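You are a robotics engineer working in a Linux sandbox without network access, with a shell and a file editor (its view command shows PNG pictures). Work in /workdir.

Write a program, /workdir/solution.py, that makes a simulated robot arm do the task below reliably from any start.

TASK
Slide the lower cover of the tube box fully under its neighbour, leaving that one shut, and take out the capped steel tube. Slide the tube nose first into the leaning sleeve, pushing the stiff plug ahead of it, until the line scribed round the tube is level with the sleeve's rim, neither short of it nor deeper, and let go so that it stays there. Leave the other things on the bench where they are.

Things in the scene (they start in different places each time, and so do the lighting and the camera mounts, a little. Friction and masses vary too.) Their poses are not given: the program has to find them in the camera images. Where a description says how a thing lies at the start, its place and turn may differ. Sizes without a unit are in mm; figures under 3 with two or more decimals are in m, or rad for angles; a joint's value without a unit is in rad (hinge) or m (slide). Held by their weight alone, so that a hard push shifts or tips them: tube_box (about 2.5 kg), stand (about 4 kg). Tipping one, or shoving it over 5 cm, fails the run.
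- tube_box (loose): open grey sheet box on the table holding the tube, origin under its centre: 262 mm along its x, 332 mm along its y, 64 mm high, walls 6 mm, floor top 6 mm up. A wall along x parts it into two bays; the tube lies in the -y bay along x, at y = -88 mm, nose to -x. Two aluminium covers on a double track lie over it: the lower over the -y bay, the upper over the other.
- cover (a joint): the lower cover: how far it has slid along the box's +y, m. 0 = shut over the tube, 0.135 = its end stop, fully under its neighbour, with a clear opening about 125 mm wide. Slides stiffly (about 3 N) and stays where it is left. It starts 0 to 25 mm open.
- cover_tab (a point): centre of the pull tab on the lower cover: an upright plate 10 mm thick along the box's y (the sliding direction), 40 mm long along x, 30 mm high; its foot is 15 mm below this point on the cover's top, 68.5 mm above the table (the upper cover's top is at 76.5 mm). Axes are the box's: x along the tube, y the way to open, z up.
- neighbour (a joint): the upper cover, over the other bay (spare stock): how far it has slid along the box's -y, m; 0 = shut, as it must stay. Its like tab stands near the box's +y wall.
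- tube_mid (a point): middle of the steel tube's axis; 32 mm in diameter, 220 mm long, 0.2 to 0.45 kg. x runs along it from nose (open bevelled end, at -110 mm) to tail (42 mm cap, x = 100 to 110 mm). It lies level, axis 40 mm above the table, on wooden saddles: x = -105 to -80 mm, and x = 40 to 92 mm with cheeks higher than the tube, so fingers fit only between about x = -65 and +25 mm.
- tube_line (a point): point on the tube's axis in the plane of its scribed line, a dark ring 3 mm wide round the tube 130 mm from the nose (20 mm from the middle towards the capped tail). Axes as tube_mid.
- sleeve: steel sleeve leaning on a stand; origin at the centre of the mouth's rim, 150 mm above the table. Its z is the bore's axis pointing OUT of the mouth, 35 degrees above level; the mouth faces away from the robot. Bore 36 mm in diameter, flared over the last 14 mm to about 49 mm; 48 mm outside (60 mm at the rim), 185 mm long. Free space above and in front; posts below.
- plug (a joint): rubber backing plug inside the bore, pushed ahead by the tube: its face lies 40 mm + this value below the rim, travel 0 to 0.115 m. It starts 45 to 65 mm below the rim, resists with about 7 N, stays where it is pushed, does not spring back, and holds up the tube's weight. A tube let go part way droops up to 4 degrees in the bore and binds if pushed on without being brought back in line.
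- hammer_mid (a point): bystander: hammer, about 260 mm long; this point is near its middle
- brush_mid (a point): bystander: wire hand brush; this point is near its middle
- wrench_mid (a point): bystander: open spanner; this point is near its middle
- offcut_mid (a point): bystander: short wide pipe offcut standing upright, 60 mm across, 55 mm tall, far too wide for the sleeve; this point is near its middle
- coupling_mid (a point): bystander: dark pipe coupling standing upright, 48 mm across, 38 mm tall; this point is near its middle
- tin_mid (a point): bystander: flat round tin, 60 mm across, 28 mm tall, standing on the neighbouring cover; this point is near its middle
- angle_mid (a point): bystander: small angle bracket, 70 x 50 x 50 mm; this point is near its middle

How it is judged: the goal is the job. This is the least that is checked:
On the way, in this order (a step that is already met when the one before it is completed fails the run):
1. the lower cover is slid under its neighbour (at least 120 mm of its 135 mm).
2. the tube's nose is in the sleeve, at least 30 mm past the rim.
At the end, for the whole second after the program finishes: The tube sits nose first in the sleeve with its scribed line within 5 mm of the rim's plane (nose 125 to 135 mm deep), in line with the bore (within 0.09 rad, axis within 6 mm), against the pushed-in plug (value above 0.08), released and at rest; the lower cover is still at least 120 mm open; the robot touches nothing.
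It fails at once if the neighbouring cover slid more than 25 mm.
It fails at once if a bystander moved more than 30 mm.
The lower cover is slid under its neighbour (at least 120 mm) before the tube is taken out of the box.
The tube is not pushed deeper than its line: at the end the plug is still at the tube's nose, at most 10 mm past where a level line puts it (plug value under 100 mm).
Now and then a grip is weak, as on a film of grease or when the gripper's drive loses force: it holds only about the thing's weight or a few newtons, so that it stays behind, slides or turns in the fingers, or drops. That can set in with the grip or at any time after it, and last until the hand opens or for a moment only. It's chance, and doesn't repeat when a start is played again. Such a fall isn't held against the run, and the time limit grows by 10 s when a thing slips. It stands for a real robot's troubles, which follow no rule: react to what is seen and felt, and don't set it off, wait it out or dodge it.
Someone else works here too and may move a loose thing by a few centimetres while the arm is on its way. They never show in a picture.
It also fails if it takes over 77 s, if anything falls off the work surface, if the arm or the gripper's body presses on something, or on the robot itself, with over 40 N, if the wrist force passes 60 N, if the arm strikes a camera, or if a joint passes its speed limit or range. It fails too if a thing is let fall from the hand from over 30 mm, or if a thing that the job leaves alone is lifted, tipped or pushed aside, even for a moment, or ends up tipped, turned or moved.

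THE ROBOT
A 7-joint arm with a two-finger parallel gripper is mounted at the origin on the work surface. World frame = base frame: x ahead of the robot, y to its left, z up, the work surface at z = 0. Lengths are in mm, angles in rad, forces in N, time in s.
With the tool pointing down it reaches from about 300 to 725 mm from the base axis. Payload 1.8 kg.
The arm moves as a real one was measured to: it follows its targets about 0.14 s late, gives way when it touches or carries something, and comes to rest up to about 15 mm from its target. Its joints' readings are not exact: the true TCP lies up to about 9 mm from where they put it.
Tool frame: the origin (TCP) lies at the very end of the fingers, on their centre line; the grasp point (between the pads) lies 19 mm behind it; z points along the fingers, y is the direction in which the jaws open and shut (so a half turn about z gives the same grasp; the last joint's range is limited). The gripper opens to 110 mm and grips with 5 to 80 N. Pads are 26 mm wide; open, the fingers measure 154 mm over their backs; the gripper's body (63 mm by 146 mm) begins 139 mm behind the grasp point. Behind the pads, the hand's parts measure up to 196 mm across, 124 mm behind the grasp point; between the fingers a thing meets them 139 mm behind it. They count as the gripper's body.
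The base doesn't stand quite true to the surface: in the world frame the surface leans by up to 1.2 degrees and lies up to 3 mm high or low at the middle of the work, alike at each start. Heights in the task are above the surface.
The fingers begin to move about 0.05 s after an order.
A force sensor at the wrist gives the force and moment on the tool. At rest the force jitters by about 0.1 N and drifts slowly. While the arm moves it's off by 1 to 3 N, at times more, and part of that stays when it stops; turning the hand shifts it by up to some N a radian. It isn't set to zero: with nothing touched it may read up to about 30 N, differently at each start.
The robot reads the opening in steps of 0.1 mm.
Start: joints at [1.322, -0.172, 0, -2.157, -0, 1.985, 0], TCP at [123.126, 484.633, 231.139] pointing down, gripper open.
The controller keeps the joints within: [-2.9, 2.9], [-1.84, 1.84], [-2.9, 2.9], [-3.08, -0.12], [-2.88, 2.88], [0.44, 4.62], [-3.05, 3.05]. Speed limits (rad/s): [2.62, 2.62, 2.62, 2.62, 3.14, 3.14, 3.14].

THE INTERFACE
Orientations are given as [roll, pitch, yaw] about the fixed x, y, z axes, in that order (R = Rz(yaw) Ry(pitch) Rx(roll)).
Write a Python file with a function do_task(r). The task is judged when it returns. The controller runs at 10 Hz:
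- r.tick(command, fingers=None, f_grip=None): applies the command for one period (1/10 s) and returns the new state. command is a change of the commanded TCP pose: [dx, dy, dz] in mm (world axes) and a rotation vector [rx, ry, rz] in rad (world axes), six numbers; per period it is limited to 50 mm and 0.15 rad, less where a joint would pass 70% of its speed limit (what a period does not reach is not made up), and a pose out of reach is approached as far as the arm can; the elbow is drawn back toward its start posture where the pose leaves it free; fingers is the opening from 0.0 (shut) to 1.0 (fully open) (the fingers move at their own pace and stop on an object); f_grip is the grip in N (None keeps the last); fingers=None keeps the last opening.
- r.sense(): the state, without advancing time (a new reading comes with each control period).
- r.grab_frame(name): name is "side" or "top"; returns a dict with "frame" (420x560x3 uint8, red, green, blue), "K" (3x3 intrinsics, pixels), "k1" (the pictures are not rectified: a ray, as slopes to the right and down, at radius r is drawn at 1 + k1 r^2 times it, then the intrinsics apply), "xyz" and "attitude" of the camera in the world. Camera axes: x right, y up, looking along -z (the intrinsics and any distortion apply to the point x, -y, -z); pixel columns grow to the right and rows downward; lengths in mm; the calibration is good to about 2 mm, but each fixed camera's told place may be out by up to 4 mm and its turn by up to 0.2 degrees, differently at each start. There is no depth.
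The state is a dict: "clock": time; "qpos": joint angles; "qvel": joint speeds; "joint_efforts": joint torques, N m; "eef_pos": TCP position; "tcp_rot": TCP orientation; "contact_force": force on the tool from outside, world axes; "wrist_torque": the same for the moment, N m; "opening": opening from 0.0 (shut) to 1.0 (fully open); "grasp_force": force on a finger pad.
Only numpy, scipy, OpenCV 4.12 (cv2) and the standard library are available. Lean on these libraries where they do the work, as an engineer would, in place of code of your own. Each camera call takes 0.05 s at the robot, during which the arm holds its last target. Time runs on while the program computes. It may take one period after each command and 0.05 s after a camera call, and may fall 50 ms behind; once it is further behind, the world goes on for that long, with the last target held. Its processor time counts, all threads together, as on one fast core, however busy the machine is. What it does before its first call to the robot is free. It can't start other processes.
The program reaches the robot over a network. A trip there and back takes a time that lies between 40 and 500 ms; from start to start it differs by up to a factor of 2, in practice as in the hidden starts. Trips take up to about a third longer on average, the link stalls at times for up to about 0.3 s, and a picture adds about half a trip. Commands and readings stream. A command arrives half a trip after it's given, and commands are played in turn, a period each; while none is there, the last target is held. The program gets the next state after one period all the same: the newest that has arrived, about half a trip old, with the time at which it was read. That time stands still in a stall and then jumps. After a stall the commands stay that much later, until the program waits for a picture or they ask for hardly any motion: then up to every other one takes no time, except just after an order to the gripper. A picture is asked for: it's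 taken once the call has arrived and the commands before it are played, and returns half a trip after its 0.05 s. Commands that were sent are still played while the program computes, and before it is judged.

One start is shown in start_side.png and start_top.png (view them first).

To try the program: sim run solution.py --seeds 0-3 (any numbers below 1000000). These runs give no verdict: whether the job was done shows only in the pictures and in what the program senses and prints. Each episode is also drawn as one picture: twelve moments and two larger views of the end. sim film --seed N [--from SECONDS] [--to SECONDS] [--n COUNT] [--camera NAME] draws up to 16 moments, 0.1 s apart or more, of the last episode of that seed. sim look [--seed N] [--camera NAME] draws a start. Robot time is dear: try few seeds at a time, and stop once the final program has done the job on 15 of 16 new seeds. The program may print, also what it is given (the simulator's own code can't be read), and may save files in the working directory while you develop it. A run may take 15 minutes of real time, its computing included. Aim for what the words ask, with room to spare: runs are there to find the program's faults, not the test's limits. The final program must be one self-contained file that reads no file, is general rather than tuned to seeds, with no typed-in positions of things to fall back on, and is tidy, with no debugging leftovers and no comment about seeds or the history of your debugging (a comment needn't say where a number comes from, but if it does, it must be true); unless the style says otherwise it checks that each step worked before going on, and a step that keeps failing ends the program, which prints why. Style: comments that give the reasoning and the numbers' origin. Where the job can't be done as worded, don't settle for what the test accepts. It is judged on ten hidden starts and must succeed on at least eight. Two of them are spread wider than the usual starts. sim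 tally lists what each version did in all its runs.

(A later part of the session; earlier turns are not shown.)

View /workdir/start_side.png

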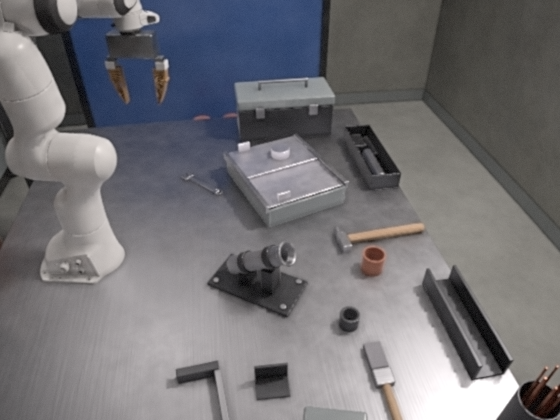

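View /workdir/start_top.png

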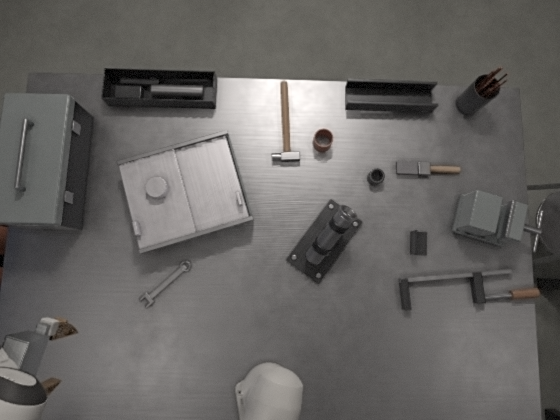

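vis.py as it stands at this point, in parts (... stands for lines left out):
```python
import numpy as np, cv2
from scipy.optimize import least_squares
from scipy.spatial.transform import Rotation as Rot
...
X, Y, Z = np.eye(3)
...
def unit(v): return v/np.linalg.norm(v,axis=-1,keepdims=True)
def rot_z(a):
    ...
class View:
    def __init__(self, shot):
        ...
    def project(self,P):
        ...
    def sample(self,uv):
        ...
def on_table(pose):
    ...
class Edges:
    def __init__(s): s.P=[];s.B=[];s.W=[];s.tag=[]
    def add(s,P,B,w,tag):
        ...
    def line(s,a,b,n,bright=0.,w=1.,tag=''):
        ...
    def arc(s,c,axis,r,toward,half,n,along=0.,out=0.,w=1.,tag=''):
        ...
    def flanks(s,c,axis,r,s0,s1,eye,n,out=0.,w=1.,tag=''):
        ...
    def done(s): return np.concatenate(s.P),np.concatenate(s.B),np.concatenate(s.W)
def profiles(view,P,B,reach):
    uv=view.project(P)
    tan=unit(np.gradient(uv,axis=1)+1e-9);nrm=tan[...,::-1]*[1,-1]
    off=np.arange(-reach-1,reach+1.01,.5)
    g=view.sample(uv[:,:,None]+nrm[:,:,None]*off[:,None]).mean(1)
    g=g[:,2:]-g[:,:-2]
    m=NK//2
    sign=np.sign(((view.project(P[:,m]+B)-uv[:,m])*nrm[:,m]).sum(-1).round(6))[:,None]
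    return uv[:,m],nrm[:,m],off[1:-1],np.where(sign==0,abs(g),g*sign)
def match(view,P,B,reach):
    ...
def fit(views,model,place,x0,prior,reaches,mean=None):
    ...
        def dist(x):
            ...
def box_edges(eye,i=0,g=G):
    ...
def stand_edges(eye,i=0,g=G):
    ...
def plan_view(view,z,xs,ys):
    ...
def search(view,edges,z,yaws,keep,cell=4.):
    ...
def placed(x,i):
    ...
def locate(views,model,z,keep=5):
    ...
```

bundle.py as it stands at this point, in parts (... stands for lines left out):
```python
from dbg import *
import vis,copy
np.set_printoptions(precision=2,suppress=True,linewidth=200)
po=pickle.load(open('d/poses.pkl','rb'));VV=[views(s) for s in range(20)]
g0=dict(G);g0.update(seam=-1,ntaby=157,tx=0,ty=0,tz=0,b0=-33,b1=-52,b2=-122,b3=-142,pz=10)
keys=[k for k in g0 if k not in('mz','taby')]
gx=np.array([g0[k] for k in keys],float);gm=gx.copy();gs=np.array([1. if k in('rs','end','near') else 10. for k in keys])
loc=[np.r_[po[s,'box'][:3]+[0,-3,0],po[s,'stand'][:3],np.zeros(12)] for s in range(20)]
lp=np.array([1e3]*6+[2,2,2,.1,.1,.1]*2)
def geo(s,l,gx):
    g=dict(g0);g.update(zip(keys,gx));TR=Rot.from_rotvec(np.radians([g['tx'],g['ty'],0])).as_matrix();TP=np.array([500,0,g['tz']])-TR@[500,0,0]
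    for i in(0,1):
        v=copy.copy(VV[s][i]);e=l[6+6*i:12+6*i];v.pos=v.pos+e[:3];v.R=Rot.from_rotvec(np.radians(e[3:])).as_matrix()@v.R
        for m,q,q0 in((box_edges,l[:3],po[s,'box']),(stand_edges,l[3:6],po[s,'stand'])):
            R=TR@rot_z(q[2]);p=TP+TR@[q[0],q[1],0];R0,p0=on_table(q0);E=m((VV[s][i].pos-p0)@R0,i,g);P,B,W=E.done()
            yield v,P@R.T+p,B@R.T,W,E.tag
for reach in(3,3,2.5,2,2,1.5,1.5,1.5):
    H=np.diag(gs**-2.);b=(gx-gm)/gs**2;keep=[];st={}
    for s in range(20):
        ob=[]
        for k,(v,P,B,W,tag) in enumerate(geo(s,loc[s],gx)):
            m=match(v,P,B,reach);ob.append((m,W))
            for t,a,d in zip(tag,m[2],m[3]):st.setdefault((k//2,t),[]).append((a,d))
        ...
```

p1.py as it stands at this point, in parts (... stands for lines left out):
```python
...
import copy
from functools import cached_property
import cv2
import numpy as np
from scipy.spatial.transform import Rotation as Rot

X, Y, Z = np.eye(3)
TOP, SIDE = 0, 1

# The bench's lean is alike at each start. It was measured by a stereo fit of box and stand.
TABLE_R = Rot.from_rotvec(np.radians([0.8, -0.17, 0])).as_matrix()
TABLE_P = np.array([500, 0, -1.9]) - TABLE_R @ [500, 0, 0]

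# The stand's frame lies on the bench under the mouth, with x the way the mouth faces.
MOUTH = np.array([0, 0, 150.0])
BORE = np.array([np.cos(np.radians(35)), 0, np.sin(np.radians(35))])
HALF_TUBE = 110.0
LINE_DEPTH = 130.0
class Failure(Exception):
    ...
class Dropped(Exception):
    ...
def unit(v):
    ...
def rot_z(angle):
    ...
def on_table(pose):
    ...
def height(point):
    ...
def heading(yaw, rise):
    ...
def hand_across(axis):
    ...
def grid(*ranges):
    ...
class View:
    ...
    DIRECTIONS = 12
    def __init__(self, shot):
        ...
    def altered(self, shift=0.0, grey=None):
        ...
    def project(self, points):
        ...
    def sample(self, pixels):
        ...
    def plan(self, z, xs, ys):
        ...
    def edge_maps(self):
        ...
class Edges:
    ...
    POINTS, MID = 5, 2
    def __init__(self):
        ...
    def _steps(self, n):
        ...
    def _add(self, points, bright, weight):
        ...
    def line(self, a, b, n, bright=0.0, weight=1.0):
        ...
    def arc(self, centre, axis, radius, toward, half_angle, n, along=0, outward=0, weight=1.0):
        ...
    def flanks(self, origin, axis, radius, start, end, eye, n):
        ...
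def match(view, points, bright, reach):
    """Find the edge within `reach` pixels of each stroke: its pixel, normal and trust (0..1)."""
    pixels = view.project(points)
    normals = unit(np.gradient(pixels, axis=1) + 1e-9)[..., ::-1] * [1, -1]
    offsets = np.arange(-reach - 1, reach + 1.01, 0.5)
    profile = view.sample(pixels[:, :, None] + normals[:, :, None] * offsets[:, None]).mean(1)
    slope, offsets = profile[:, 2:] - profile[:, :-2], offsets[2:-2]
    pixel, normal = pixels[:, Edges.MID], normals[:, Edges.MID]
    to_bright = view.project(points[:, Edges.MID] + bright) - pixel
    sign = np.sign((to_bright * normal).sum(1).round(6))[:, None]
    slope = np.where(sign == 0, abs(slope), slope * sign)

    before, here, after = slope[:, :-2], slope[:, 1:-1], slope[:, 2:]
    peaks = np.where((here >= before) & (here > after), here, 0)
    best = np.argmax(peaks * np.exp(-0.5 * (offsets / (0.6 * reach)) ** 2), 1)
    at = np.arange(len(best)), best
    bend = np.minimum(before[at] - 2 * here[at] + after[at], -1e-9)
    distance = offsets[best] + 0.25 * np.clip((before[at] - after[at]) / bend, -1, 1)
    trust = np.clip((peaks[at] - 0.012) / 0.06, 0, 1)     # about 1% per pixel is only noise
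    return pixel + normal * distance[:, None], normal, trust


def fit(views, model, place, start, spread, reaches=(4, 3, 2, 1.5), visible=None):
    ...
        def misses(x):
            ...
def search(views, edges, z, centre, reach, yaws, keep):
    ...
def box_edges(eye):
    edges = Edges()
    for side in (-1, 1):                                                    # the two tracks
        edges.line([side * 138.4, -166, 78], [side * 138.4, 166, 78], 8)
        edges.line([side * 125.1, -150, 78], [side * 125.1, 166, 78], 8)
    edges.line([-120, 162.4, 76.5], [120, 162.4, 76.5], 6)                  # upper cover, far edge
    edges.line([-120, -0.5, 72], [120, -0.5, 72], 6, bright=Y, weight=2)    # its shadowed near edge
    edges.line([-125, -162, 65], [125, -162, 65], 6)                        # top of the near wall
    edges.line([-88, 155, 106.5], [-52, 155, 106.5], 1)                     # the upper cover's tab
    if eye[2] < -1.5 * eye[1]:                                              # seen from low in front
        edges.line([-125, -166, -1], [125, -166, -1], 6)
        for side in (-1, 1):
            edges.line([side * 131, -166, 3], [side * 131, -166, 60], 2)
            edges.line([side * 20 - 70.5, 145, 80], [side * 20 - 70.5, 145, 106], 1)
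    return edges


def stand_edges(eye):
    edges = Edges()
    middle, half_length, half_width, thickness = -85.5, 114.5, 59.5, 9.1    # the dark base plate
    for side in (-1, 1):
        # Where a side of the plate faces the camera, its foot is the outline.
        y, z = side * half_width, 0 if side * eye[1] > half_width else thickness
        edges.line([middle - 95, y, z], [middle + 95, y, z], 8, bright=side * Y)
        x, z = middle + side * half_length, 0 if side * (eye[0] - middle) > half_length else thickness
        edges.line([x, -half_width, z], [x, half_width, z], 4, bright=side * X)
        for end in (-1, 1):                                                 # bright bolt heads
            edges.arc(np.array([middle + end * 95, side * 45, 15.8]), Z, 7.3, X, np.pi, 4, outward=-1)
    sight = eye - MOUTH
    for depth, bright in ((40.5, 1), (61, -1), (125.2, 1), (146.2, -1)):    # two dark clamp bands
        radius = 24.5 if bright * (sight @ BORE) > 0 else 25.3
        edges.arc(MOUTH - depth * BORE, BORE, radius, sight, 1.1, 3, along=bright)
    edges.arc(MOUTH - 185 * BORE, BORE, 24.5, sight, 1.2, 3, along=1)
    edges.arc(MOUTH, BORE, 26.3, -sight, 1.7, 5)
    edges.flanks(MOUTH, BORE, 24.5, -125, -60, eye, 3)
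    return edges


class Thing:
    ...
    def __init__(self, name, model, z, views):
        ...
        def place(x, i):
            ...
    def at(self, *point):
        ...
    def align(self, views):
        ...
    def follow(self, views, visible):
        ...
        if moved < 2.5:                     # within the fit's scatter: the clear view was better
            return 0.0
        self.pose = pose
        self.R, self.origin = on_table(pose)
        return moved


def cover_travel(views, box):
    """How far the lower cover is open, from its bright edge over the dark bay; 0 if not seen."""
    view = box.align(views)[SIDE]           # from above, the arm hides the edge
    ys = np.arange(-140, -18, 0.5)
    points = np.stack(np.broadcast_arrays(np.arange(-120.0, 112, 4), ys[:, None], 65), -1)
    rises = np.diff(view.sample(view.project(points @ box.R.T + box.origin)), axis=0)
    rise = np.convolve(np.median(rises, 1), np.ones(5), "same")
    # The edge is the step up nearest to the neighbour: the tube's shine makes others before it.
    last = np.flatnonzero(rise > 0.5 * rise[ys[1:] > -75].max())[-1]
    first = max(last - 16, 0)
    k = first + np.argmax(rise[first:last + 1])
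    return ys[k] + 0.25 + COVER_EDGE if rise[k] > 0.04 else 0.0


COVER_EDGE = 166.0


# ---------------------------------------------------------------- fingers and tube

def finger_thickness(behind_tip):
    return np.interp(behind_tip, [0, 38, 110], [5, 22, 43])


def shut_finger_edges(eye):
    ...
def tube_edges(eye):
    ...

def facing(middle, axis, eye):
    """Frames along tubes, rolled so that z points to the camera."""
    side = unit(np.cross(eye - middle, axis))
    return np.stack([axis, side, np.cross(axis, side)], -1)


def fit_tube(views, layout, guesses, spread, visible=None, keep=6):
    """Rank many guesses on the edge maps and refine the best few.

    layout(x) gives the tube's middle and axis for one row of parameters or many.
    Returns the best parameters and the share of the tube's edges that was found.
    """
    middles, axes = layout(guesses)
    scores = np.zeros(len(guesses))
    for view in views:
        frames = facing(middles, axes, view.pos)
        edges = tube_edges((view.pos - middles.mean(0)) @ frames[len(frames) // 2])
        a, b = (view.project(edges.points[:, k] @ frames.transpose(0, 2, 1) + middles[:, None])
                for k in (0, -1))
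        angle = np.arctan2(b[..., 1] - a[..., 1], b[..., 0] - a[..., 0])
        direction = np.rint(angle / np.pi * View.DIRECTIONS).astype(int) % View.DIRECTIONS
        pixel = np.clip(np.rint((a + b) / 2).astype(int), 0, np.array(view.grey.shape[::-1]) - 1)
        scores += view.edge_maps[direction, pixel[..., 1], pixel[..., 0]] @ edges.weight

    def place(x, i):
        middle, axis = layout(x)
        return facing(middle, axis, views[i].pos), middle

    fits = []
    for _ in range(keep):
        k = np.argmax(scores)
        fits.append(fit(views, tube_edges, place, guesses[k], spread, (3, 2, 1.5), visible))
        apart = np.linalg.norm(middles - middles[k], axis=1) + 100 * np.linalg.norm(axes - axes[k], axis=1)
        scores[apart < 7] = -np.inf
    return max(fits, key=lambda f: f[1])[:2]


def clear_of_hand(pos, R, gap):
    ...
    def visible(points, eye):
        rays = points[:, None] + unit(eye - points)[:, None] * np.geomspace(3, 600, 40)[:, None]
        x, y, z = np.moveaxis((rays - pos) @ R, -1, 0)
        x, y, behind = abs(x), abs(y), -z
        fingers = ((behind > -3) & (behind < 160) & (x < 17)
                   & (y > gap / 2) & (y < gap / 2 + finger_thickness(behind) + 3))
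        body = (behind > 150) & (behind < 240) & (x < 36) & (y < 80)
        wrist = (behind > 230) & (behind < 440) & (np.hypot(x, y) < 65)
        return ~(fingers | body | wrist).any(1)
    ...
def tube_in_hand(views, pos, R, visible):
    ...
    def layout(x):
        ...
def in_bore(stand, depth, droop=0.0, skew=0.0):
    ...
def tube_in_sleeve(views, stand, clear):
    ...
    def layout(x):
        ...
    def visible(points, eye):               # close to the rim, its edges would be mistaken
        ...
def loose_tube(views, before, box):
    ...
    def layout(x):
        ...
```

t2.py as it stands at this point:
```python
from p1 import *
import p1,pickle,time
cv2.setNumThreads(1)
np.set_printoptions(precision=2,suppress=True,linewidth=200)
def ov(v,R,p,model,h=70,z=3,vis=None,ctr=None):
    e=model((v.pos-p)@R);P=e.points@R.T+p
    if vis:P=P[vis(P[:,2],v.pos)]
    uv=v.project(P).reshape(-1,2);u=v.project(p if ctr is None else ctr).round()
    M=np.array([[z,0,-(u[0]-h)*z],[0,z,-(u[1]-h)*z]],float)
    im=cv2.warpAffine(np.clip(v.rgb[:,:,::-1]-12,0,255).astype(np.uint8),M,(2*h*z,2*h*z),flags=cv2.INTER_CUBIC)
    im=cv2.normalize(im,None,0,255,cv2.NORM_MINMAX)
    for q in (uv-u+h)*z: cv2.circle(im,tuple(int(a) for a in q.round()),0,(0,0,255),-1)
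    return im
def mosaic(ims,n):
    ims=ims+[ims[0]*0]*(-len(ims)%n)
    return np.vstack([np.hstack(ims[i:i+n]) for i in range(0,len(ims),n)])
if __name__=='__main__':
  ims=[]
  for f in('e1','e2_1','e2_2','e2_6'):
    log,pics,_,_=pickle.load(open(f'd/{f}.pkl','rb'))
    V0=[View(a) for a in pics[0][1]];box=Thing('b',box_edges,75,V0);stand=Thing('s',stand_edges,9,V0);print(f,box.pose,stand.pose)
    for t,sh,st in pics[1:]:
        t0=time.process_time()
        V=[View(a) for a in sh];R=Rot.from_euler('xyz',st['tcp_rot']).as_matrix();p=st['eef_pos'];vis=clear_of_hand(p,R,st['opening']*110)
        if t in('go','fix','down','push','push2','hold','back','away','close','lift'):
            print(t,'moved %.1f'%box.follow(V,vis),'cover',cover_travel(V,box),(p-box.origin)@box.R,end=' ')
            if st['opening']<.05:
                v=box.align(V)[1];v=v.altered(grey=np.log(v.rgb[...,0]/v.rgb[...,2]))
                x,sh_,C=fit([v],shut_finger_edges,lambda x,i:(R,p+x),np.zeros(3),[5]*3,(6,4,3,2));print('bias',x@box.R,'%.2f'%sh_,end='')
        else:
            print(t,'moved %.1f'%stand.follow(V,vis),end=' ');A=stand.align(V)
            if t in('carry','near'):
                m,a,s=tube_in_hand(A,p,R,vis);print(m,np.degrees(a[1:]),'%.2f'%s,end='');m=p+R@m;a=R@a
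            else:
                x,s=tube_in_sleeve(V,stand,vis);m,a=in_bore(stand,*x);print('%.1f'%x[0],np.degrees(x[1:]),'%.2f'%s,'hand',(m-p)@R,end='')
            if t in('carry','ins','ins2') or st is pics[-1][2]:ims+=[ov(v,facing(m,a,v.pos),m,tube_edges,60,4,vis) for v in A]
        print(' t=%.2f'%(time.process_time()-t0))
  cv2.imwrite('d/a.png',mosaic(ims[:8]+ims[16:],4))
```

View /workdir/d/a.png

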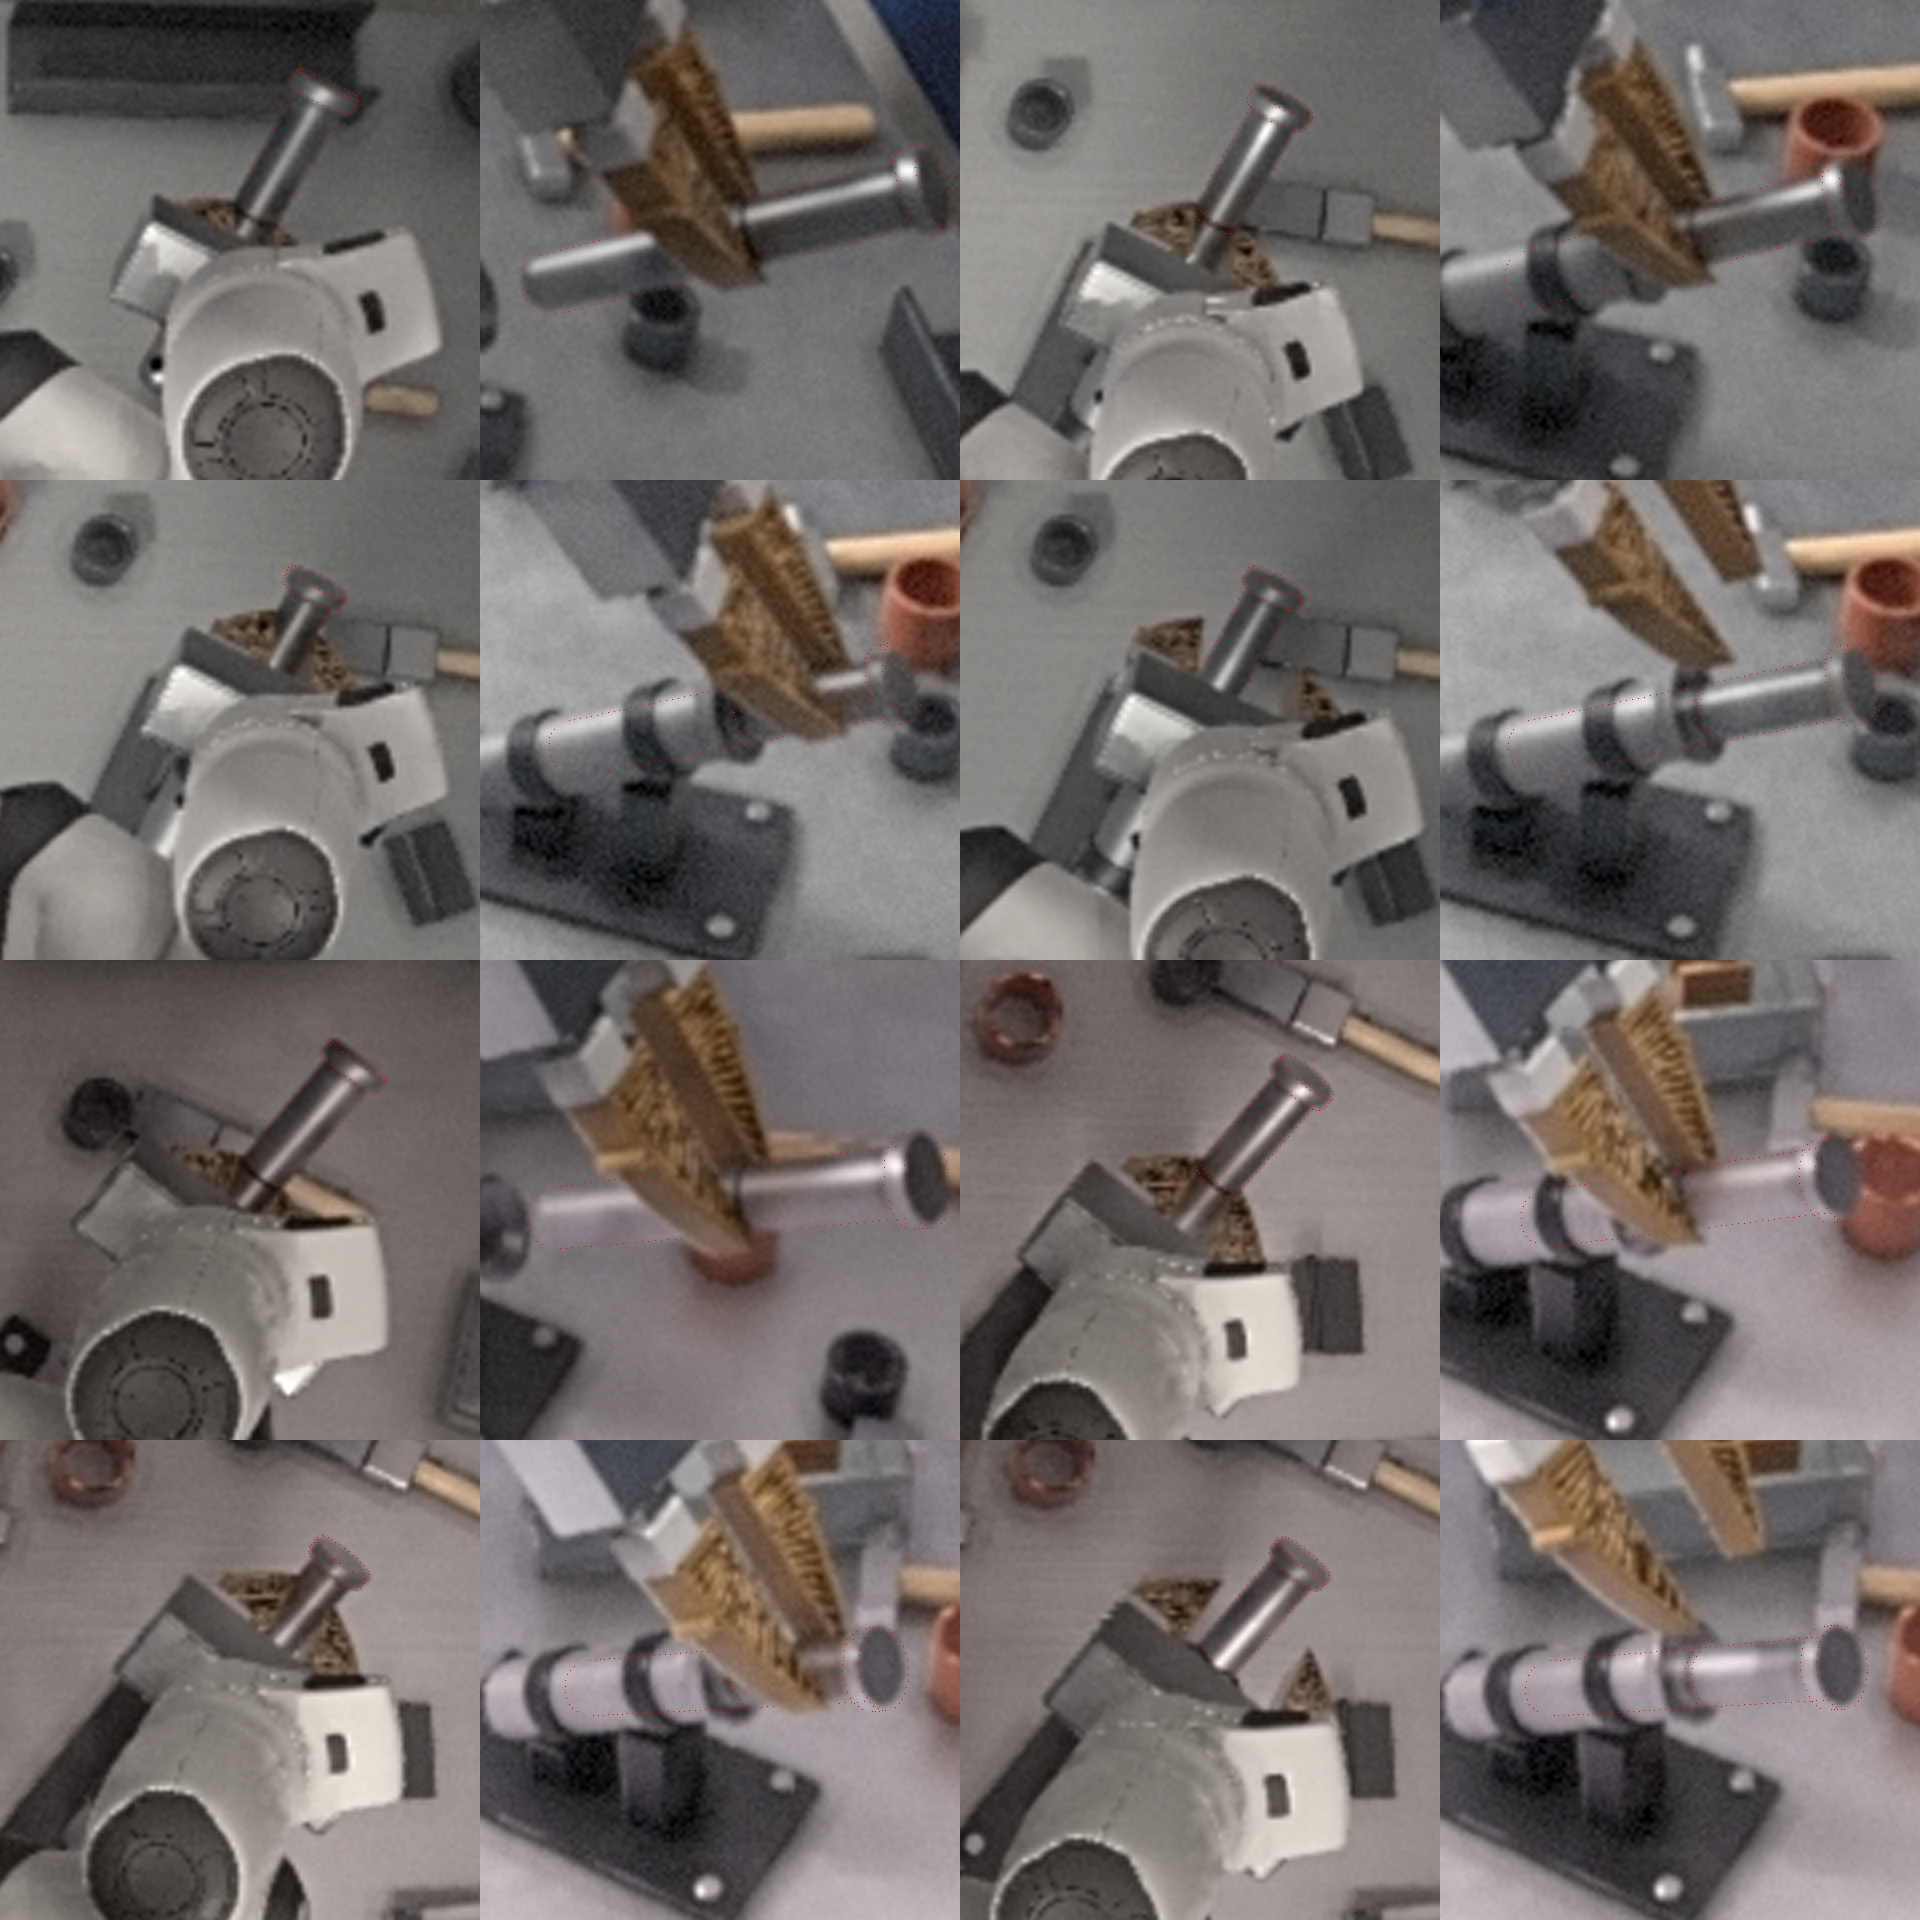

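```bash
cd /workdir; cat > t3.py <<'E'
from t2 import *
ims=[]
def rect(v,R,o,us,vs):
    P=o+us[None,:,None]*R[:,0]+vs[:,None,None]*R[:,1]
    g=v.sample(v.project(P));im=cv2.cvtColor(cv2.normalize(g,None,0,255,cv2.NORM_MINMAX).astype(np.uint8),8)
    return im
us=np.arange(-130,140,1/3.5);vs=np.arange(-32,32,1/3.5)
for f in('e1','e2_1','e2_2','e2_6'):
    log,pics,_,_=pickle.load(open(f'd/{f}.pkl','rb'))
    V0=[View(a) for a in pics[0][1]];box=Thing('b',box_edges,75,V0);stand=Thing('s',stand_edges,9,V0)
    for t,sh,st in pics[1:]:
        V=[View(a) for a in sh];R=Rot.from_euler('xyz',st['tcp_rot']).as_matrix();p=st['eef_pos'];vis=clear_of_hand(p,R,st['opening']*110);A=stand.align(V)
        if t in('push2','hold','back','away','push'):
            box.follow(V,vis)
            for i,v in enumerate(box.align(V)):
                ys=np.arange(-70,12,2.);P=np.stack(np.broadcast_arrays(np.arange(-40.,112,4) if i else np.arange(95.,118,3),ys[:,None],68.5),-1)
                g=np.median(v.sample(v.project(P@box.R.T+box.origin)),1)
                if t!='back':print(f,t,i,' '.join('%3d'%a for a in (g-g.min())*100))
        if t=='carry':m,a,s=tube_in_hand(A,p,R,vis);m=p+R@m;a=R@a
        elif st is pics[-1][2] and f!='e1':x,s=tube_in_sleeve(V,stand,vis);m,a=in_bore(stand,*x)
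        else:continue
        for v in A:
            F=facing(m,a,v.pos);im=rect(v,F,m,us,vs);e=tube_edges((v.pos-m)@F);eye=(v.pos-m)@F
            P=e.points.reshape(-1,3);P=P+(eye-P)*(-P[:,2:]/(eye[2]-P[:,2:]))
            for q in P:cv2.circle(im,(int((q[0]+130)*3.5+.5),int((q[1]+32)*3.5+.5)),1,(0,0,255),-1)
            ims.append(im)
print(' '*10,' '.join('%3d'%a for a in ys))
cv2.imwrite('d/a.png',mosaic(ims,2))
E
export OMP_NUM_THREADS=1; python3 t3.py
```

View /workdir/d/a.png

```text
e1 hold 0   8  10  13  16  18  20  19  22  23  20  22  10   6  15  14   5   0  13  53  97 118 126 123 123 121 121 120 119 117 117 113 106  97  85  85  99 115 124 123 122 121
e1 hold 1   9   8   9  11  12  11  10   8   5   3   1   0   5  23  45  72  94 111 123 131 134 134 134 133 132 130 128 124 121 116 110 103  95  87  83  83  87  96 106 113 116
e1 away 0  11  13  18  19  18  20  22  22  24  24  20  17  15  15  14   6   0  12  49  90 111 119 117 115 114 113 113 112 110 110 107  98  89  78  80  94 108 116 115 115 114
e1 away 1   9  10  13  15  16  14  14  11   7   3   0   2   9  25  49  74  95 113 125 130 133 134 133 133 131 130 128 125 122 118 111 104  96  90  85  84  89  98 108 114 116
e2_1 push 0   7   9   9   8  12   2   0  16  57  85  94  92  92  91  90  91  90  91  91  90  90  91  92  92  91  92  90  88  88  87  89  85  78  64  56  71  85  89  85  79  77
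e2_1 push 1  17   0   3   6  21  40  66  88 105 114 117 117 116 115 113 113 113 113 113 114 113 113 114 114 115 115 114 114 114 111 108 103  96  92  89  89  91  97 106 112 112
e2_1 push2 0  44  29  27  17   5   3   6  13  11   6   6   8   6   9   9  13   1   0  19  55  80  90  91  91  90  89  87  86  87  86  86  83  72  57  53  72  87  91  91  90  91
e2_1 push2 1  15   3   1   1   4  10  10   9   9   8   6   2   0   2   8  20  43  67  84  97 104 105 104 102 101 100 100  99  98  96  93  87  80  75  71  69  72  80  89  94  95
e2_2 push 0  13  22  23  24  24  24  25  25  24  24  24  18  14  13   9   0   1  38  94 133 151 157 156 155 155 153 152 152 153 150 144 140 129 115 116 135 151 156 157 158 161
e2_2 push 1  25  24  23  23  23  22  20  16  13   8   1   0   8  28  62  97 126 148 161 168 171 172 172 171 169 167 166 164 161 157 152 145 137 130 122 119 122 131 143 156 164
e2_2 push2 0  16  24  20  20  20  22  22  21  22  19  18  20  17  17   9   0   2  27  80 123 145 154 154 153 152 153 153 154 155 155 151 142 133 114 108 127 144 152 153 155 158
e2_2 push2 1  25  22  21  22  21  20  17  15  10   2   0   0  13  40  73 106 132 149 158 164 166 167 166 165 163 162 159 157 154 150 144 139 132 124 119 117 121 130 143 153 160
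e2_6 push 0   3   1   3   0   3  19  47  69  74  75  74  72  71  71  72  72  72  72  72  73  73  73  73  72  71  71  69  66  65  63  63  62  56  52  57  67  77  77  77  76  77
e2_6 push 1   0   8  23  41  65  86  96 100 102 100  99  98  97  97  98  99  99 100 100 101 101 101 102 102 102 102 102 102 102 101 100  98  93  89  86  85  89  94 100 102 102
e2_6 push2 0   5   5   4   4   3   3   6   8   9  10  10   9   8   7   6   2   0   5  27  54  69  72  71  69  68  66  63  61  59  59  58  57  53  49  50  60  68  68  68  68  68
e2_6 push2 1   2   3   3   2   3   4   5   6   6   4   3   1   0   3  14  31  49  69  81  88  92  92  91  90  88  87  87  86  86  85  84  80  75  70  67  67  70  75  80  84  86
           -70 -68 -66 -64 -62 -60 -58 -56 -54 -52 -50 -48 -46 -44 -42 -40 -38 -36 -34 -32 -30 -28 -26 -24 -22 -20 -18 -16 -14 -12 -10  -8  -6  -4  -2   0   2   4   6   8  10
```

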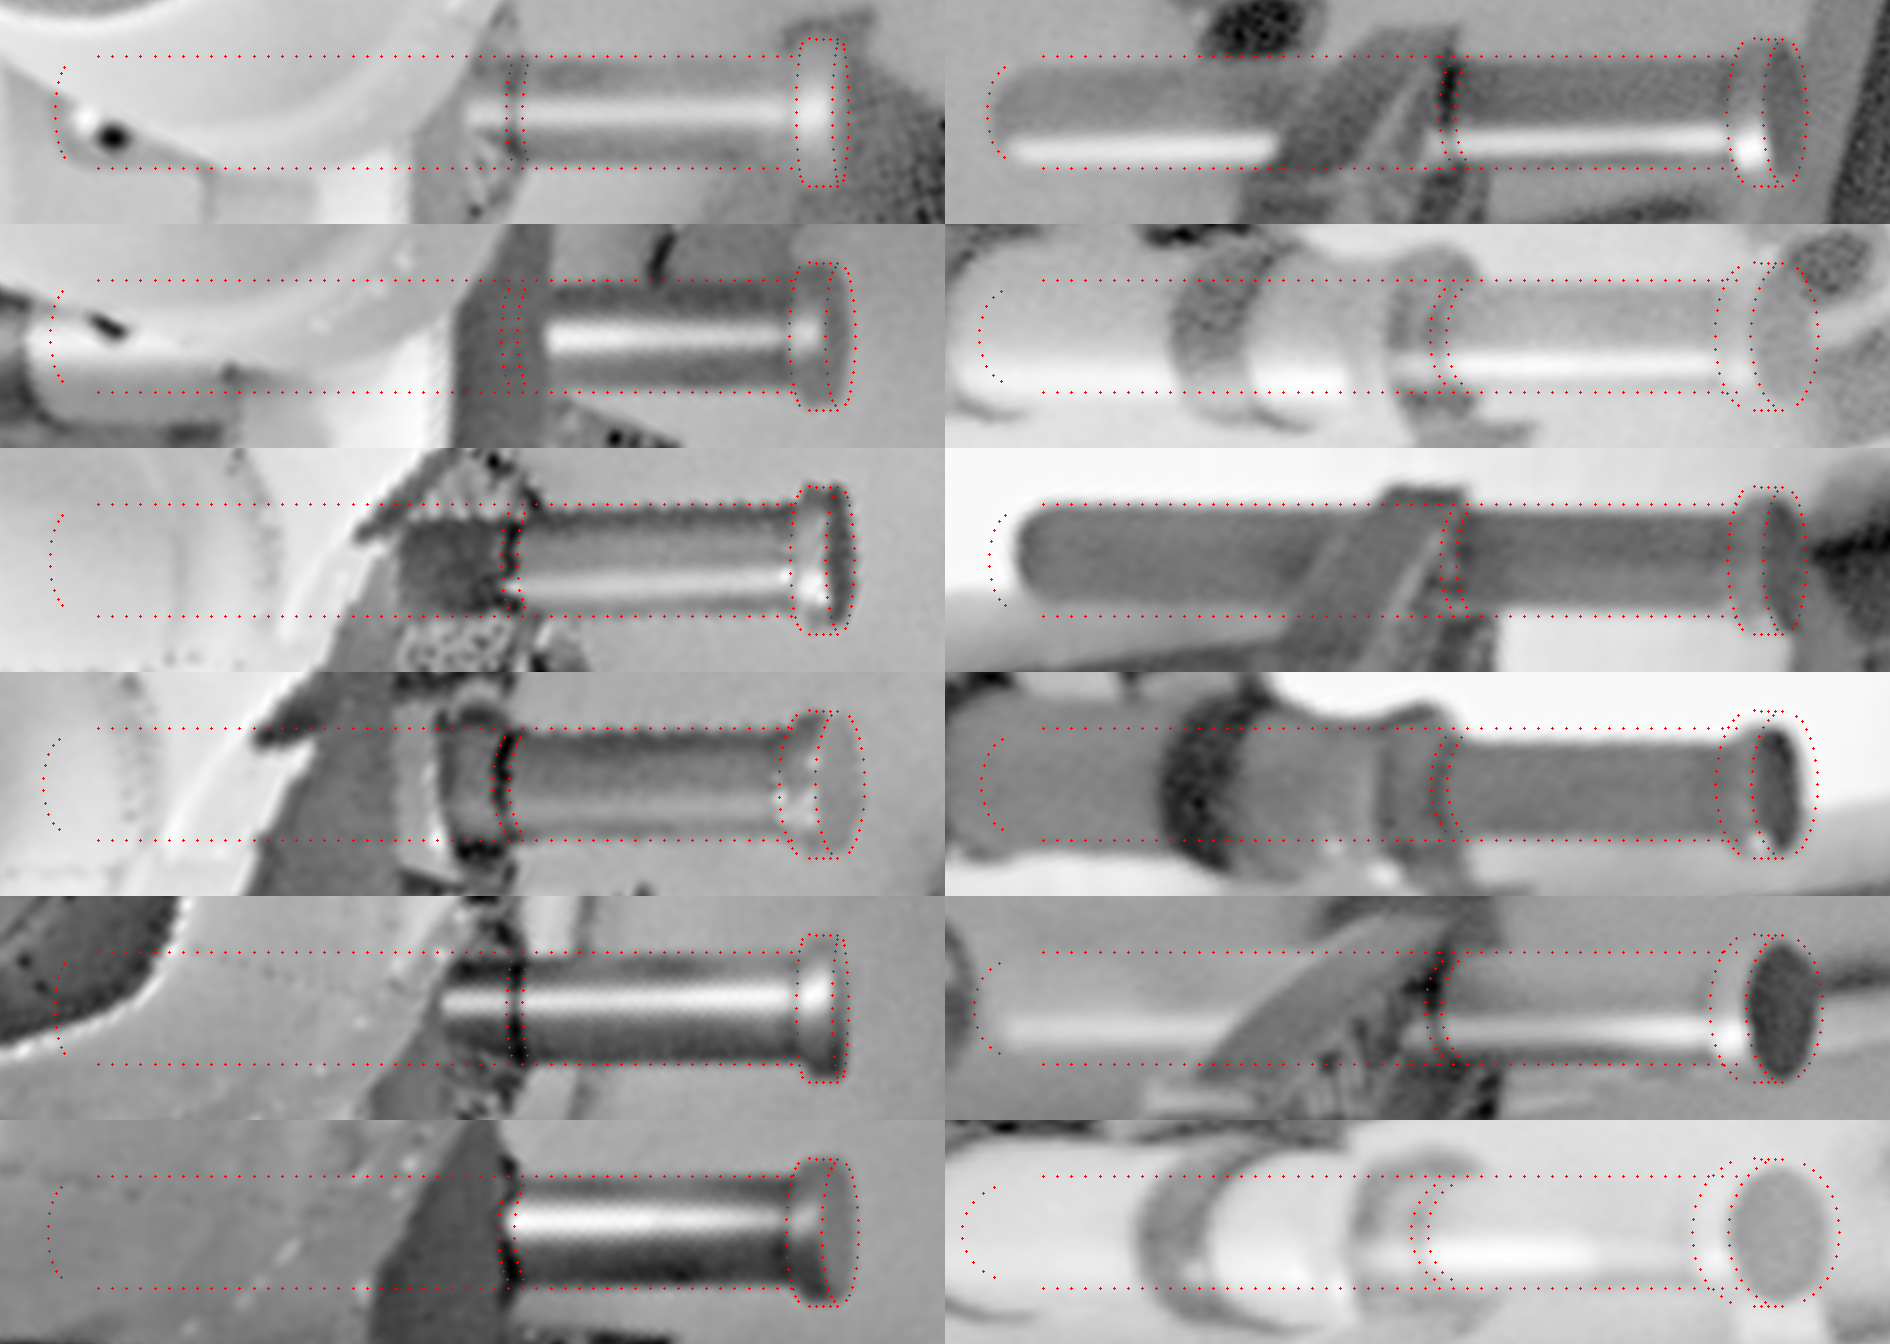

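```bash
cd /workdir; python3 - <<'E'
s=open('vis.py').read()
s=s.replace("""    g=view.sample(uv[:,:,None]+nrm[:,:,None]*off[:,None]).mean(1)
    g=g[:,2:]-g[:,:-2]""","""    g=np.exp(view.sample(uv[:,:,None]+nrm[:,:,None]*off[:,None]).mean(1))
    g=(g[:,2:]-g[:,:-2])/g.mean(1,keepdims=True)""")
open('vis.py','w').write(s)
s=open('bundle.py').read()
s=s.replace("g0.update(seam=-1,ntaby=157,tx=0,ty=0,tz=0,b0=-33,b1=-52,b2=-122,b3=-142,pz=10)","g0.update(tx=.8,ty=-.17,tz=-1.9)").replace("+[0,-3,0]","").replace("('mz','taby')","('mz','taby','fz')").replace("('rs','end','near')","('rs','end')").replace("(3,3,2.5,2,2,1.5,1.5,1.5)","(3,2.5,2,2,1.5,1.5)").replace("g0.update(tx","g0.update(fz=0,tx")
open('bundle.py','w').write(s)
s=open('p1.py').read()
s=s.replace("""    profile = view.sample(pixels[:, :, None] + normals[:, :, None] * offsets[:, None]).mean(1)
    slope, offsets = profile[:, 2:] - profile[:, :-2], offsets[2:-2]
""","""    # The slope of the logarithm would peak on an edge's dark side, so undo the logarithm first.
    profile = np.exp(view.sample(pixels[:, :, None] + normals[:, :, None] * offsets[:, None]).mean(1))
    slope = (profile[:, 2:] - profile[:, :-2]) / profile.mean(1, keepdims=True)
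    offsets = offsets[2:-2]
""")
open('p1.py','w').write(s)
E
export OMP_NUM_THREADS=1; python3 bundle.py | tail -n +6 | head -30
```

```text
{'far': 163.22, 'near': -160.5, 'nz': 64.73, 'sz': 71.9, 'ro': 138.0, 'ri': 124.77, 'rz': 80.71, 'seam': 0.92, 'tabx': -70.35, 'ntaby': 150.5, 'pl': 114.94, 'pw': 60.03, 'pz': 8.95, 'bl': 95.08, 'bw': 44.92, 'bz': 15.86, 'br': 6.75, 'mx': 85.66, 'b0': -40.4, 'b1': -61.7, 'b2': -124.92, 'b3': -146.88, 'rb': 25.45, 'rr': 26.71, 'end': -184.99, 'rs': 24.47, 'tx': 0.78, 'ty': -0.16, 'tz': -1.9}
[1.07 1.11 0.98 0.82 0.34 0.35 1.6  1.08 1.18 1.4  0.31 0.27 0.92 0.29 0.28 0.65 0.19 0.6  0.8  1.17 0.82 1.29 1.28 0.73 0.7  0.28 0.09 0.14 1.12]
[ 0.16  0.07  0.02  0.01 -0.01  0.01 -0.16 -0.07 -0.02 -0.    0.01 -0.  ] [0.67 0.58 0.25 0.03 0.04 0.01 0.67 0.57 0.57 0.04 0.02 0.02]
(0, 'ro-1') 0.96 -0.03 0.39
(0, 'ri-1') 1.00 -0.05 0.56
(0, 'ro1') 0.94 0.04 0.27
(0, 'ri1') 1.00 -0.07 0.57
(0, 'far') 0.96 -0.00 0.47
(0, 'seam') 1.00 0.00 0.17
(0, 'near') 1.00 -0.05 0.52
(0, 'nt') 0.97 0.07 0.39
(0, 'long-1') 1.00 -0.15 0.20
(0, 'short-1') 1.00 0.09 0.28
(0, 'bolt') 0.98 0.07 0.28
(0, 'long1') 1.00 0.03 0.20
(0, 'short1') 0.85 -0.16 0.59
(0, 'b0') 1.00 -0.26 0.47
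(0, 'b1') 1.00 -0.02 0.13
(0, 'b2') 1.00 -0.08 0.34
(0, 'b3') 1.00 -0.00 0.11
(0, 'end') 1.00 0.01 0.21
(0, 'rim') 0.99 0.21 0.43
(0, 'fl') 0.97 0.10 0.38
(1, 'ro-1') 0.85 0.18 0.51
(1, 'ri-1') 0.80 0.02 0.59
(1, 'ro1') 0.84 -0.01 0.63
(1, 'ri1') 0.93 -0.02 0.64
(1, 'far') 0.84 0.08 0.48
(1, 'seam') 0.99 -0.01 0.21
(1, 'near') 0.99 -0.02 0.58
```

```bash
cd /workdir; python3 - <<'E'
s=open('p1.py').read()
for a,b in [("138.4, -166, 78","138, -166, 80.5"),("138.4, 166, 78","138, 166, 80.5"),("125.1, -150, 78","125, -150, 80.5"),("125.1, 166, 78","125, 166, 80.5"),("162.4","163.2"),("-0.5, 72","0.9, 72"),("-162, 65","-160.5, 64.7"),("-166, -1]","-166, 0]"),
("-85.5, 114.5, 59.5, 9.1","-85.7, 115, 60, 9"),("Z, 7.3, X","Z, 6.8, X"),("((40.5, 1), (61, -1), (125.2, 1), (146.2, -1))","((40.4, 1), (61.7, -1), (124.9, 1), (146.9, -1))"),("else 25.3","else 25.4"),("26.3","26.7"),("[0.8, -0.17, 0]","[0.78, -0.16, 0]")]:
    assert a in s,a; s=s.replace(a,b)
i=s.index("def cover_travel");j=s.index("# ---------------------------------------------------------------- fingers")
s=s[:i]+'''def cover_travel(views, box, visible):
    """How far the lower cover is open, from its bright edge over the dark bay; 0 if not seen."""
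    top, side = box.align(views)
    # The side view always has the edge, to about 3 mm. It is the step up nearest to the
    # neighbour, for the tube's shine makes others before it.
    ys = np.arange(-110, -18, 0.5)
    points = np.stack(np.broadcast_arrays(np.arange(-120.0, 112, 4), ys[:, None], 66), -1)
    profiles = np.exp(side.sample(side.project(points @ box.R.T + box.origin)))
    rise = np.convolve(np.median(np.diff(profiles, axis=0), 1), np.ones(5), "same") / profiles.mean()
    if rise.max() < 0.05:
        return 0.0
    last = np.flatnonzero(rise > 0.5 * rise.max())[-1]
    first = max(last - 16, 0)
    rough = ys[first + np.argmax(rise[first:last + 1])] + 167

    # The top view is sharper, where the arm leaves some of the edge in sight.
    def edge(eye):
        edges = Edges()
        edges.line([30, -166, 68.5], [120, -166, 68.5], 6, bright=Y)
        return edges

    travel = fit([top], edge, lambda x, i: (box.R, box.at(0, x[0], 0)), [rough], [2], (2.5, 1.5), visible)[0]
    print("rough %.1f"%rough,end=' ')
    return travel[0]


'''+s[j:]
s=s.replace('''    middles, axes = layout(guesses)
    scores = np.zeros(len(guesses))
    for view in views:
        frames = facing(middles, axes, view.pos)
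        edges = tube_edges((view.pos - middles.mean(0)) @ frames[len(frames) // 2])
        a, b = (view.project(edges.points[:, k] @ frames.transpose(0, 2, 1) + middles[:, None])
                for k in (0, -1))
        angle = np.arctan2(b[..., 1] - a[..., 1], b[..., 0] - a[..., 0])
        direction = np.rint(angle / np.pi * View.DIRECTIONS).astype(int) % View.DIRECTIONS
        pixel = np.clip(np.rint((a + b) / 2).astype(int), 0, np.array(view.grey.shape[::-1]) - 1)
        scores += view.edge_maps[direction, pixel[..., 1], pixel[..., 0]] @ edges.weight
''','''    middles, axes = layout(guesses)
    scores = rate_tubes(views, middles, axes, None)
    if visible:                             # the test for hidden edges is slow: only for the best
        best = np.argsort(-scores)[:300]
        guesses, middles, axes = guesses[best], middles[best], axes[best]
        scores = rate_tubes(views, middles, axes, visible)
''').replace('''def fit_tube(''','''def rate_tubes(views, middles, axes, visible):
    """A quick score of many tube poses at once, read from the edge maps."""
    scores = np.zeros(len(middles))
    for view in views:
        frames = facing(middles, axes, view.pos)
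        edges = tube_edges((view.pos - middles.mean(0)) @ frames[len(frames) // 2])
        ends = [edges.points[:, k] @ frames.transpose(0, 2, 1) + middles[:, None] for k in (0, -1)]
        a, b = map(view.project, ends)
        angle = np.arctan2(b[..., 1] - a[..., 1], b[..., 0] - a[..., 0])
        direction = np.rint(angle / np.pi * View.DIRECTIONS).astype(int) % View.DIRECTIONS
        pixel = np.clip(np.rint((a + b) / 2).astype(int), 0, np.array(view.grey.shape[::-1]) - 1)
        weight = edges.weight * np.ones(angle.shape)
        if visible:
            weight *= visible(np.mean(ends, 0).reshape(-1, 3), view.pos).reshape(angle.shape)
        found = view.edge_maps[direction, pixel[..., 1], pixel[..., 0]]
        scores += (found * weight).sum(1) / (weight.sum(1) + 2)
    return scores


def fit_tube(''')
s=s.replace('''        rays = points[:, None] + unit(eye - points)[:, None] * np.geomspace(3, 600, 40)[:, None]
        x, y, z = np.moveaxis((rays - pos) @ R, -1, 0)
''','''        starts, ways = (points - pos) @ R, unit(eye - points) @ R
        x, y, z = starts.T[..., None] + ways.T[..., None] * np.geomspace(6, 560, 22)
''')
open('p1.py','w').write(s)
s=open('t2.py').read().replace("cover_travel(V,box)","'%.1f'%cover_travel(V,box,vis)")
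s=s.replace("            if t in('carry','ins'","""            for i,v in enumerate(A):
                F=facing(m,a,v.pos);e=tube_edges((v.pos-m)@F);P=e.points@F.T+m;px,n,tr=match(v,P,e.bright@F.T,2.5);w=tr*vis(P[:,2],v.pos)*((P[:,2]-stand.at(*MOUTH))@stand.R@BORE>16)
                for k,q in enumerate(e.points[:,2]):
                    fl=np.ptp(e.points[k,:,0])>1;dv=F@(np.sign(q[1])*Y if fl else X);g=(v.project(P[k,2]+dv)-v.project(P[k,2]))@n[k]
                    if abs(g)>.2:ST.setdefault((i,'fl%d'%abs(q[1]) if fl else '%d%s'%(q[0],'f' if q[2]>0 else 'b')),[]).append((w[k],(px[k]-v.project(P[k,2]))@n[k]/g))
            if t in('carry','ins'""").replace("  ims=[]\n","  ims=[];ST={}\n")+"""  for k,v in sorted(ST.items()):
    a,d=np.array(v).T;mm=(a*d).sum()/a.sum();print(k,'%.1f %.2f %.2f'%(a.sum(),mm,np.sqrt((a*(d-mm)**2).sum()/a.sum())))
"""
open('t2.py','w').write(s)
E
export OMP_NUM_THREADS=1; python3 t2.py
```

```text
e1 [473.06 223.34   0.2 ] [ 465.53 -186.79   -0.61]
fix moved 0.0 cover 0.0 [ -69.68 -184.28  150.24] bias [-1.95  0.9  -0.1 ] 0.53 t=0.09
down moved 0.0 cover 0.0 [ -64.46 -186.26   86.05] bias [-3.48  2.56  1.16] 0.52 t=0.10
rough 132.5 hold moved 37.8 cover 134.4 [-64.8  -30.42  85.34] bias [-1.7  -0.55 -1.46] 0.51 t=0.09
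rough 131.5 back moved 0.0 cover 131.5 [  10.88 -124.73  149.77]  t=0.09
rough 132.0 away moved 0.0 cover 134.5 [-201.84   42.15  226.39]  t=0.09
e2_1 [484.71 314.45   0.5 ] [ 554.65 -273.16   -0.45]
go moved 0.0 cover 0.0 [ -66.68 -189.79  140.8 ] bias [-1.49  4.18  3.05] 0.60 t=0.09
rough 112.5 push moved 0.0 cover 112.5 [-70.4  -55.84  83.36] bias [-1.32  3.93  3.35] 0.52 t=0.09
rough 134.5 push2 moved 0.0 cover 134.9 [-70.44 -35.74  82.96] bias [-0.53  4.39  4.54] 0.65 t=0.09
rough 134.5 back moved 0.0 cover 134.5 [  9.36 -92.57 101.52]  t=0.09
rough 133.5 close moved 0.0 cover 133.5 [ 10.7  -89.45  23.37]  t=0.09
rough 134.0 lift moved 0.0 cover 134.0 [  9.23 -84.91 116.59]  t=0.09
carry moved 0.0 [-15.09   1.34 -16.14] [-0.18 -0.42] 0.67 t=1.01
near moved 0.0 [-14.33   0.87 -17.56] [0.18 0.07] 0.67 t=0.94
ins moved 0.0 85.9 [-1.06 -0.94] 0.72 hand [-12.47   0.72 -17.52] t=0.52
rel moved 0.0 87.8 [3.98 0.23] 0.67 hand [-72.93  -1.07 -14.27] t=0.50
regrip moved 0.0 88.0 [ 3.82 -0.85] 0.64 hand [-72.89   0.51 -15.13] t=0.50
ins2 moved 0.0 122.9 [ 2.32 -0.27] 0.63 hand [-71.62   0.06 -14.08] t=0.54
rel moved 0.0 123.7 [2.26 0.07] 0.65 hand [-68.48   3.53  55.71] t=0.54
e2_2 [548.28 281.73   0.26] [470.76 -97.34  -0.36]
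go moved 0.0 cover 0.0 [ -67.24 -188.6   140.37] bias [2.12 0.7  1.54] 0.55 t=0.10
rough 133.0 push moved 20.2 cover 133.4 [-72.06 -32.81  81.05] bias [-1.67  0.98  0.23] 0.46 t=0.10
rough 132.0 push2 moved 6.5 cover 133.5 [-71.8  -34.76  81.1 ] bias [-2.82 -0.27 -1.91] 0.52 t=0.10
rough 132.0 back moved 0.0 cover 132.0 [ 10.58 -73.41  99.15]  t=0.10
rough 132.5 close moved 12.0 cover 132.5 [ 10.43 -83.86  27.77]  t=0.10
rough 127.0 lift moved 7.4 cover 127.0 [  7.51 -75.24 103.02]  t=0.10
carry moved 0.0 [-14.55  -0.73 -12.8 ] [0.17 2.  ] 0.72 t=0.97
near moved 0.0 [-14.61   1.62 -14.13] [0.12 2.24] 0.69 t=0.79
ins moved 0.0 82.1 [0.25 0.16] 0.61 hand [-10.66  -0.65 -13.64] t=0.51
rel moved 0.0 85.8 [5.03 0.71] 0.65 hand [-66.8    0.26 -15.62] t=0.49
regrip moved 0.0 85.4 [3.06 1.48] 0.61 hand [-66.34  -1.08 -15.59] t=0.41
ins2 moved 0.0 121.5 [2.84 1.06] 0.63 hand [-66.98  -0.69 -14.05] t=0.41
rel moved 0.0 119.6 [2.19 0.73] 0.67 hand [-67.71  -6.88  55.56] t=0.32
e2_6 [510.98 157.63   0.01] [ 479.48 -252.69   -0.67]
go moved 0.0 cover 0.0 [ -69.01 -190.85  142.4 ] bias [-6.    0.92 -0.27] 0.39 t=0.09
rough 109.5 push moved 0.0 cover 109.4 [-68.78 -57.97  84.12] bias [0.79 0.14 0.26] 0.40 t=0.09
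rough 133.5 push2 moved 0.0 cover 134.3 [-68.5  -33.1   85.11] bias [1.1  0.35 0.48] 0.39 t=0.09
rough 134.0 back moved 0.0 cover 134.0 [ 12.48 -90.93 101.68]  t=0.09
rough 133.0 close moved 0.0 cover 133.0 [ 12.17 -88.82  23.42]  t=0.08
rough 132.0 lift moved 0.0 cover 132.0 [ 11.77 -85.58 111.3 ]  t=0.08
carry moved 0.0 [-13.1    2.32 -17.99] [-0.35  1.98] 0.61 t=0.91
near moved 0.0 [-12.84   0.82 -17.73] [0.11 1.42] 0.62 t=0.83
ins moved 0.0 87.5 [-0.73 -0.3 ] 0.65 hand [ -9.93   0.85 -15.76] t=0.50
rel moved 0.0 88.6 [3.41 0.06] 0.63 hand [-71.17   0.39 -15.07] t=0.49
regrip moved 0.0 89.3 [ 3.43 -0.24] 0.61 hand [-71.91   0.8  -15.02] t=0.50
ins2 moved 0.0 123.2 [ 2.79 -0.18] 0.63 hand [-71.53   0.56 -13.63] t=0.49
rel moved 0.0 123.4 [ 2.36 -0.73] 0.64 hand [-67.83  -4.12  55.05] t=0.47
(0, '-110f') 0.0 nan nan
(0, '100f') 57.7 0.66 1.39
(0, '110b') 60.9 -1.03 1.39
(0, '110f') 59.8 0.81 1.98
(0, '17f') 10.8 -0.27 1.11
(0, '22f') 13.0 -0.01 0.41
(0, 'fl16') 100.5 -0.28 1.04
(0, 'fl21') 40.7 -0.34 0.87
(1, '-110f') 6.0 2.22 2.94
(1, '100f') 53.7 0.76 2.01
(1, '110b') 59.5 -2.24 1.68
(1, '110f') 63.0 0.20 1.06
(1, '17f') 8.0 -0.41 1.02
(1, '22f') 6.0 -1.08 3.02
(1, 'fl16') 148.0 -1.13 1.98
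(1, 'fl21') 41.6 -1.24 1.75
/workdir/t2.py:45: RuntimeWarning: invalid value encountered in scalar divide
  a,d=np.array(v).T;mm=(a*d).sum()/a.sum();print(k,'%.1f %.2f %.2f'%(a.sum(),mm,np.sqrt((a*(d-mm)**2).sum()/a.sum())))
```

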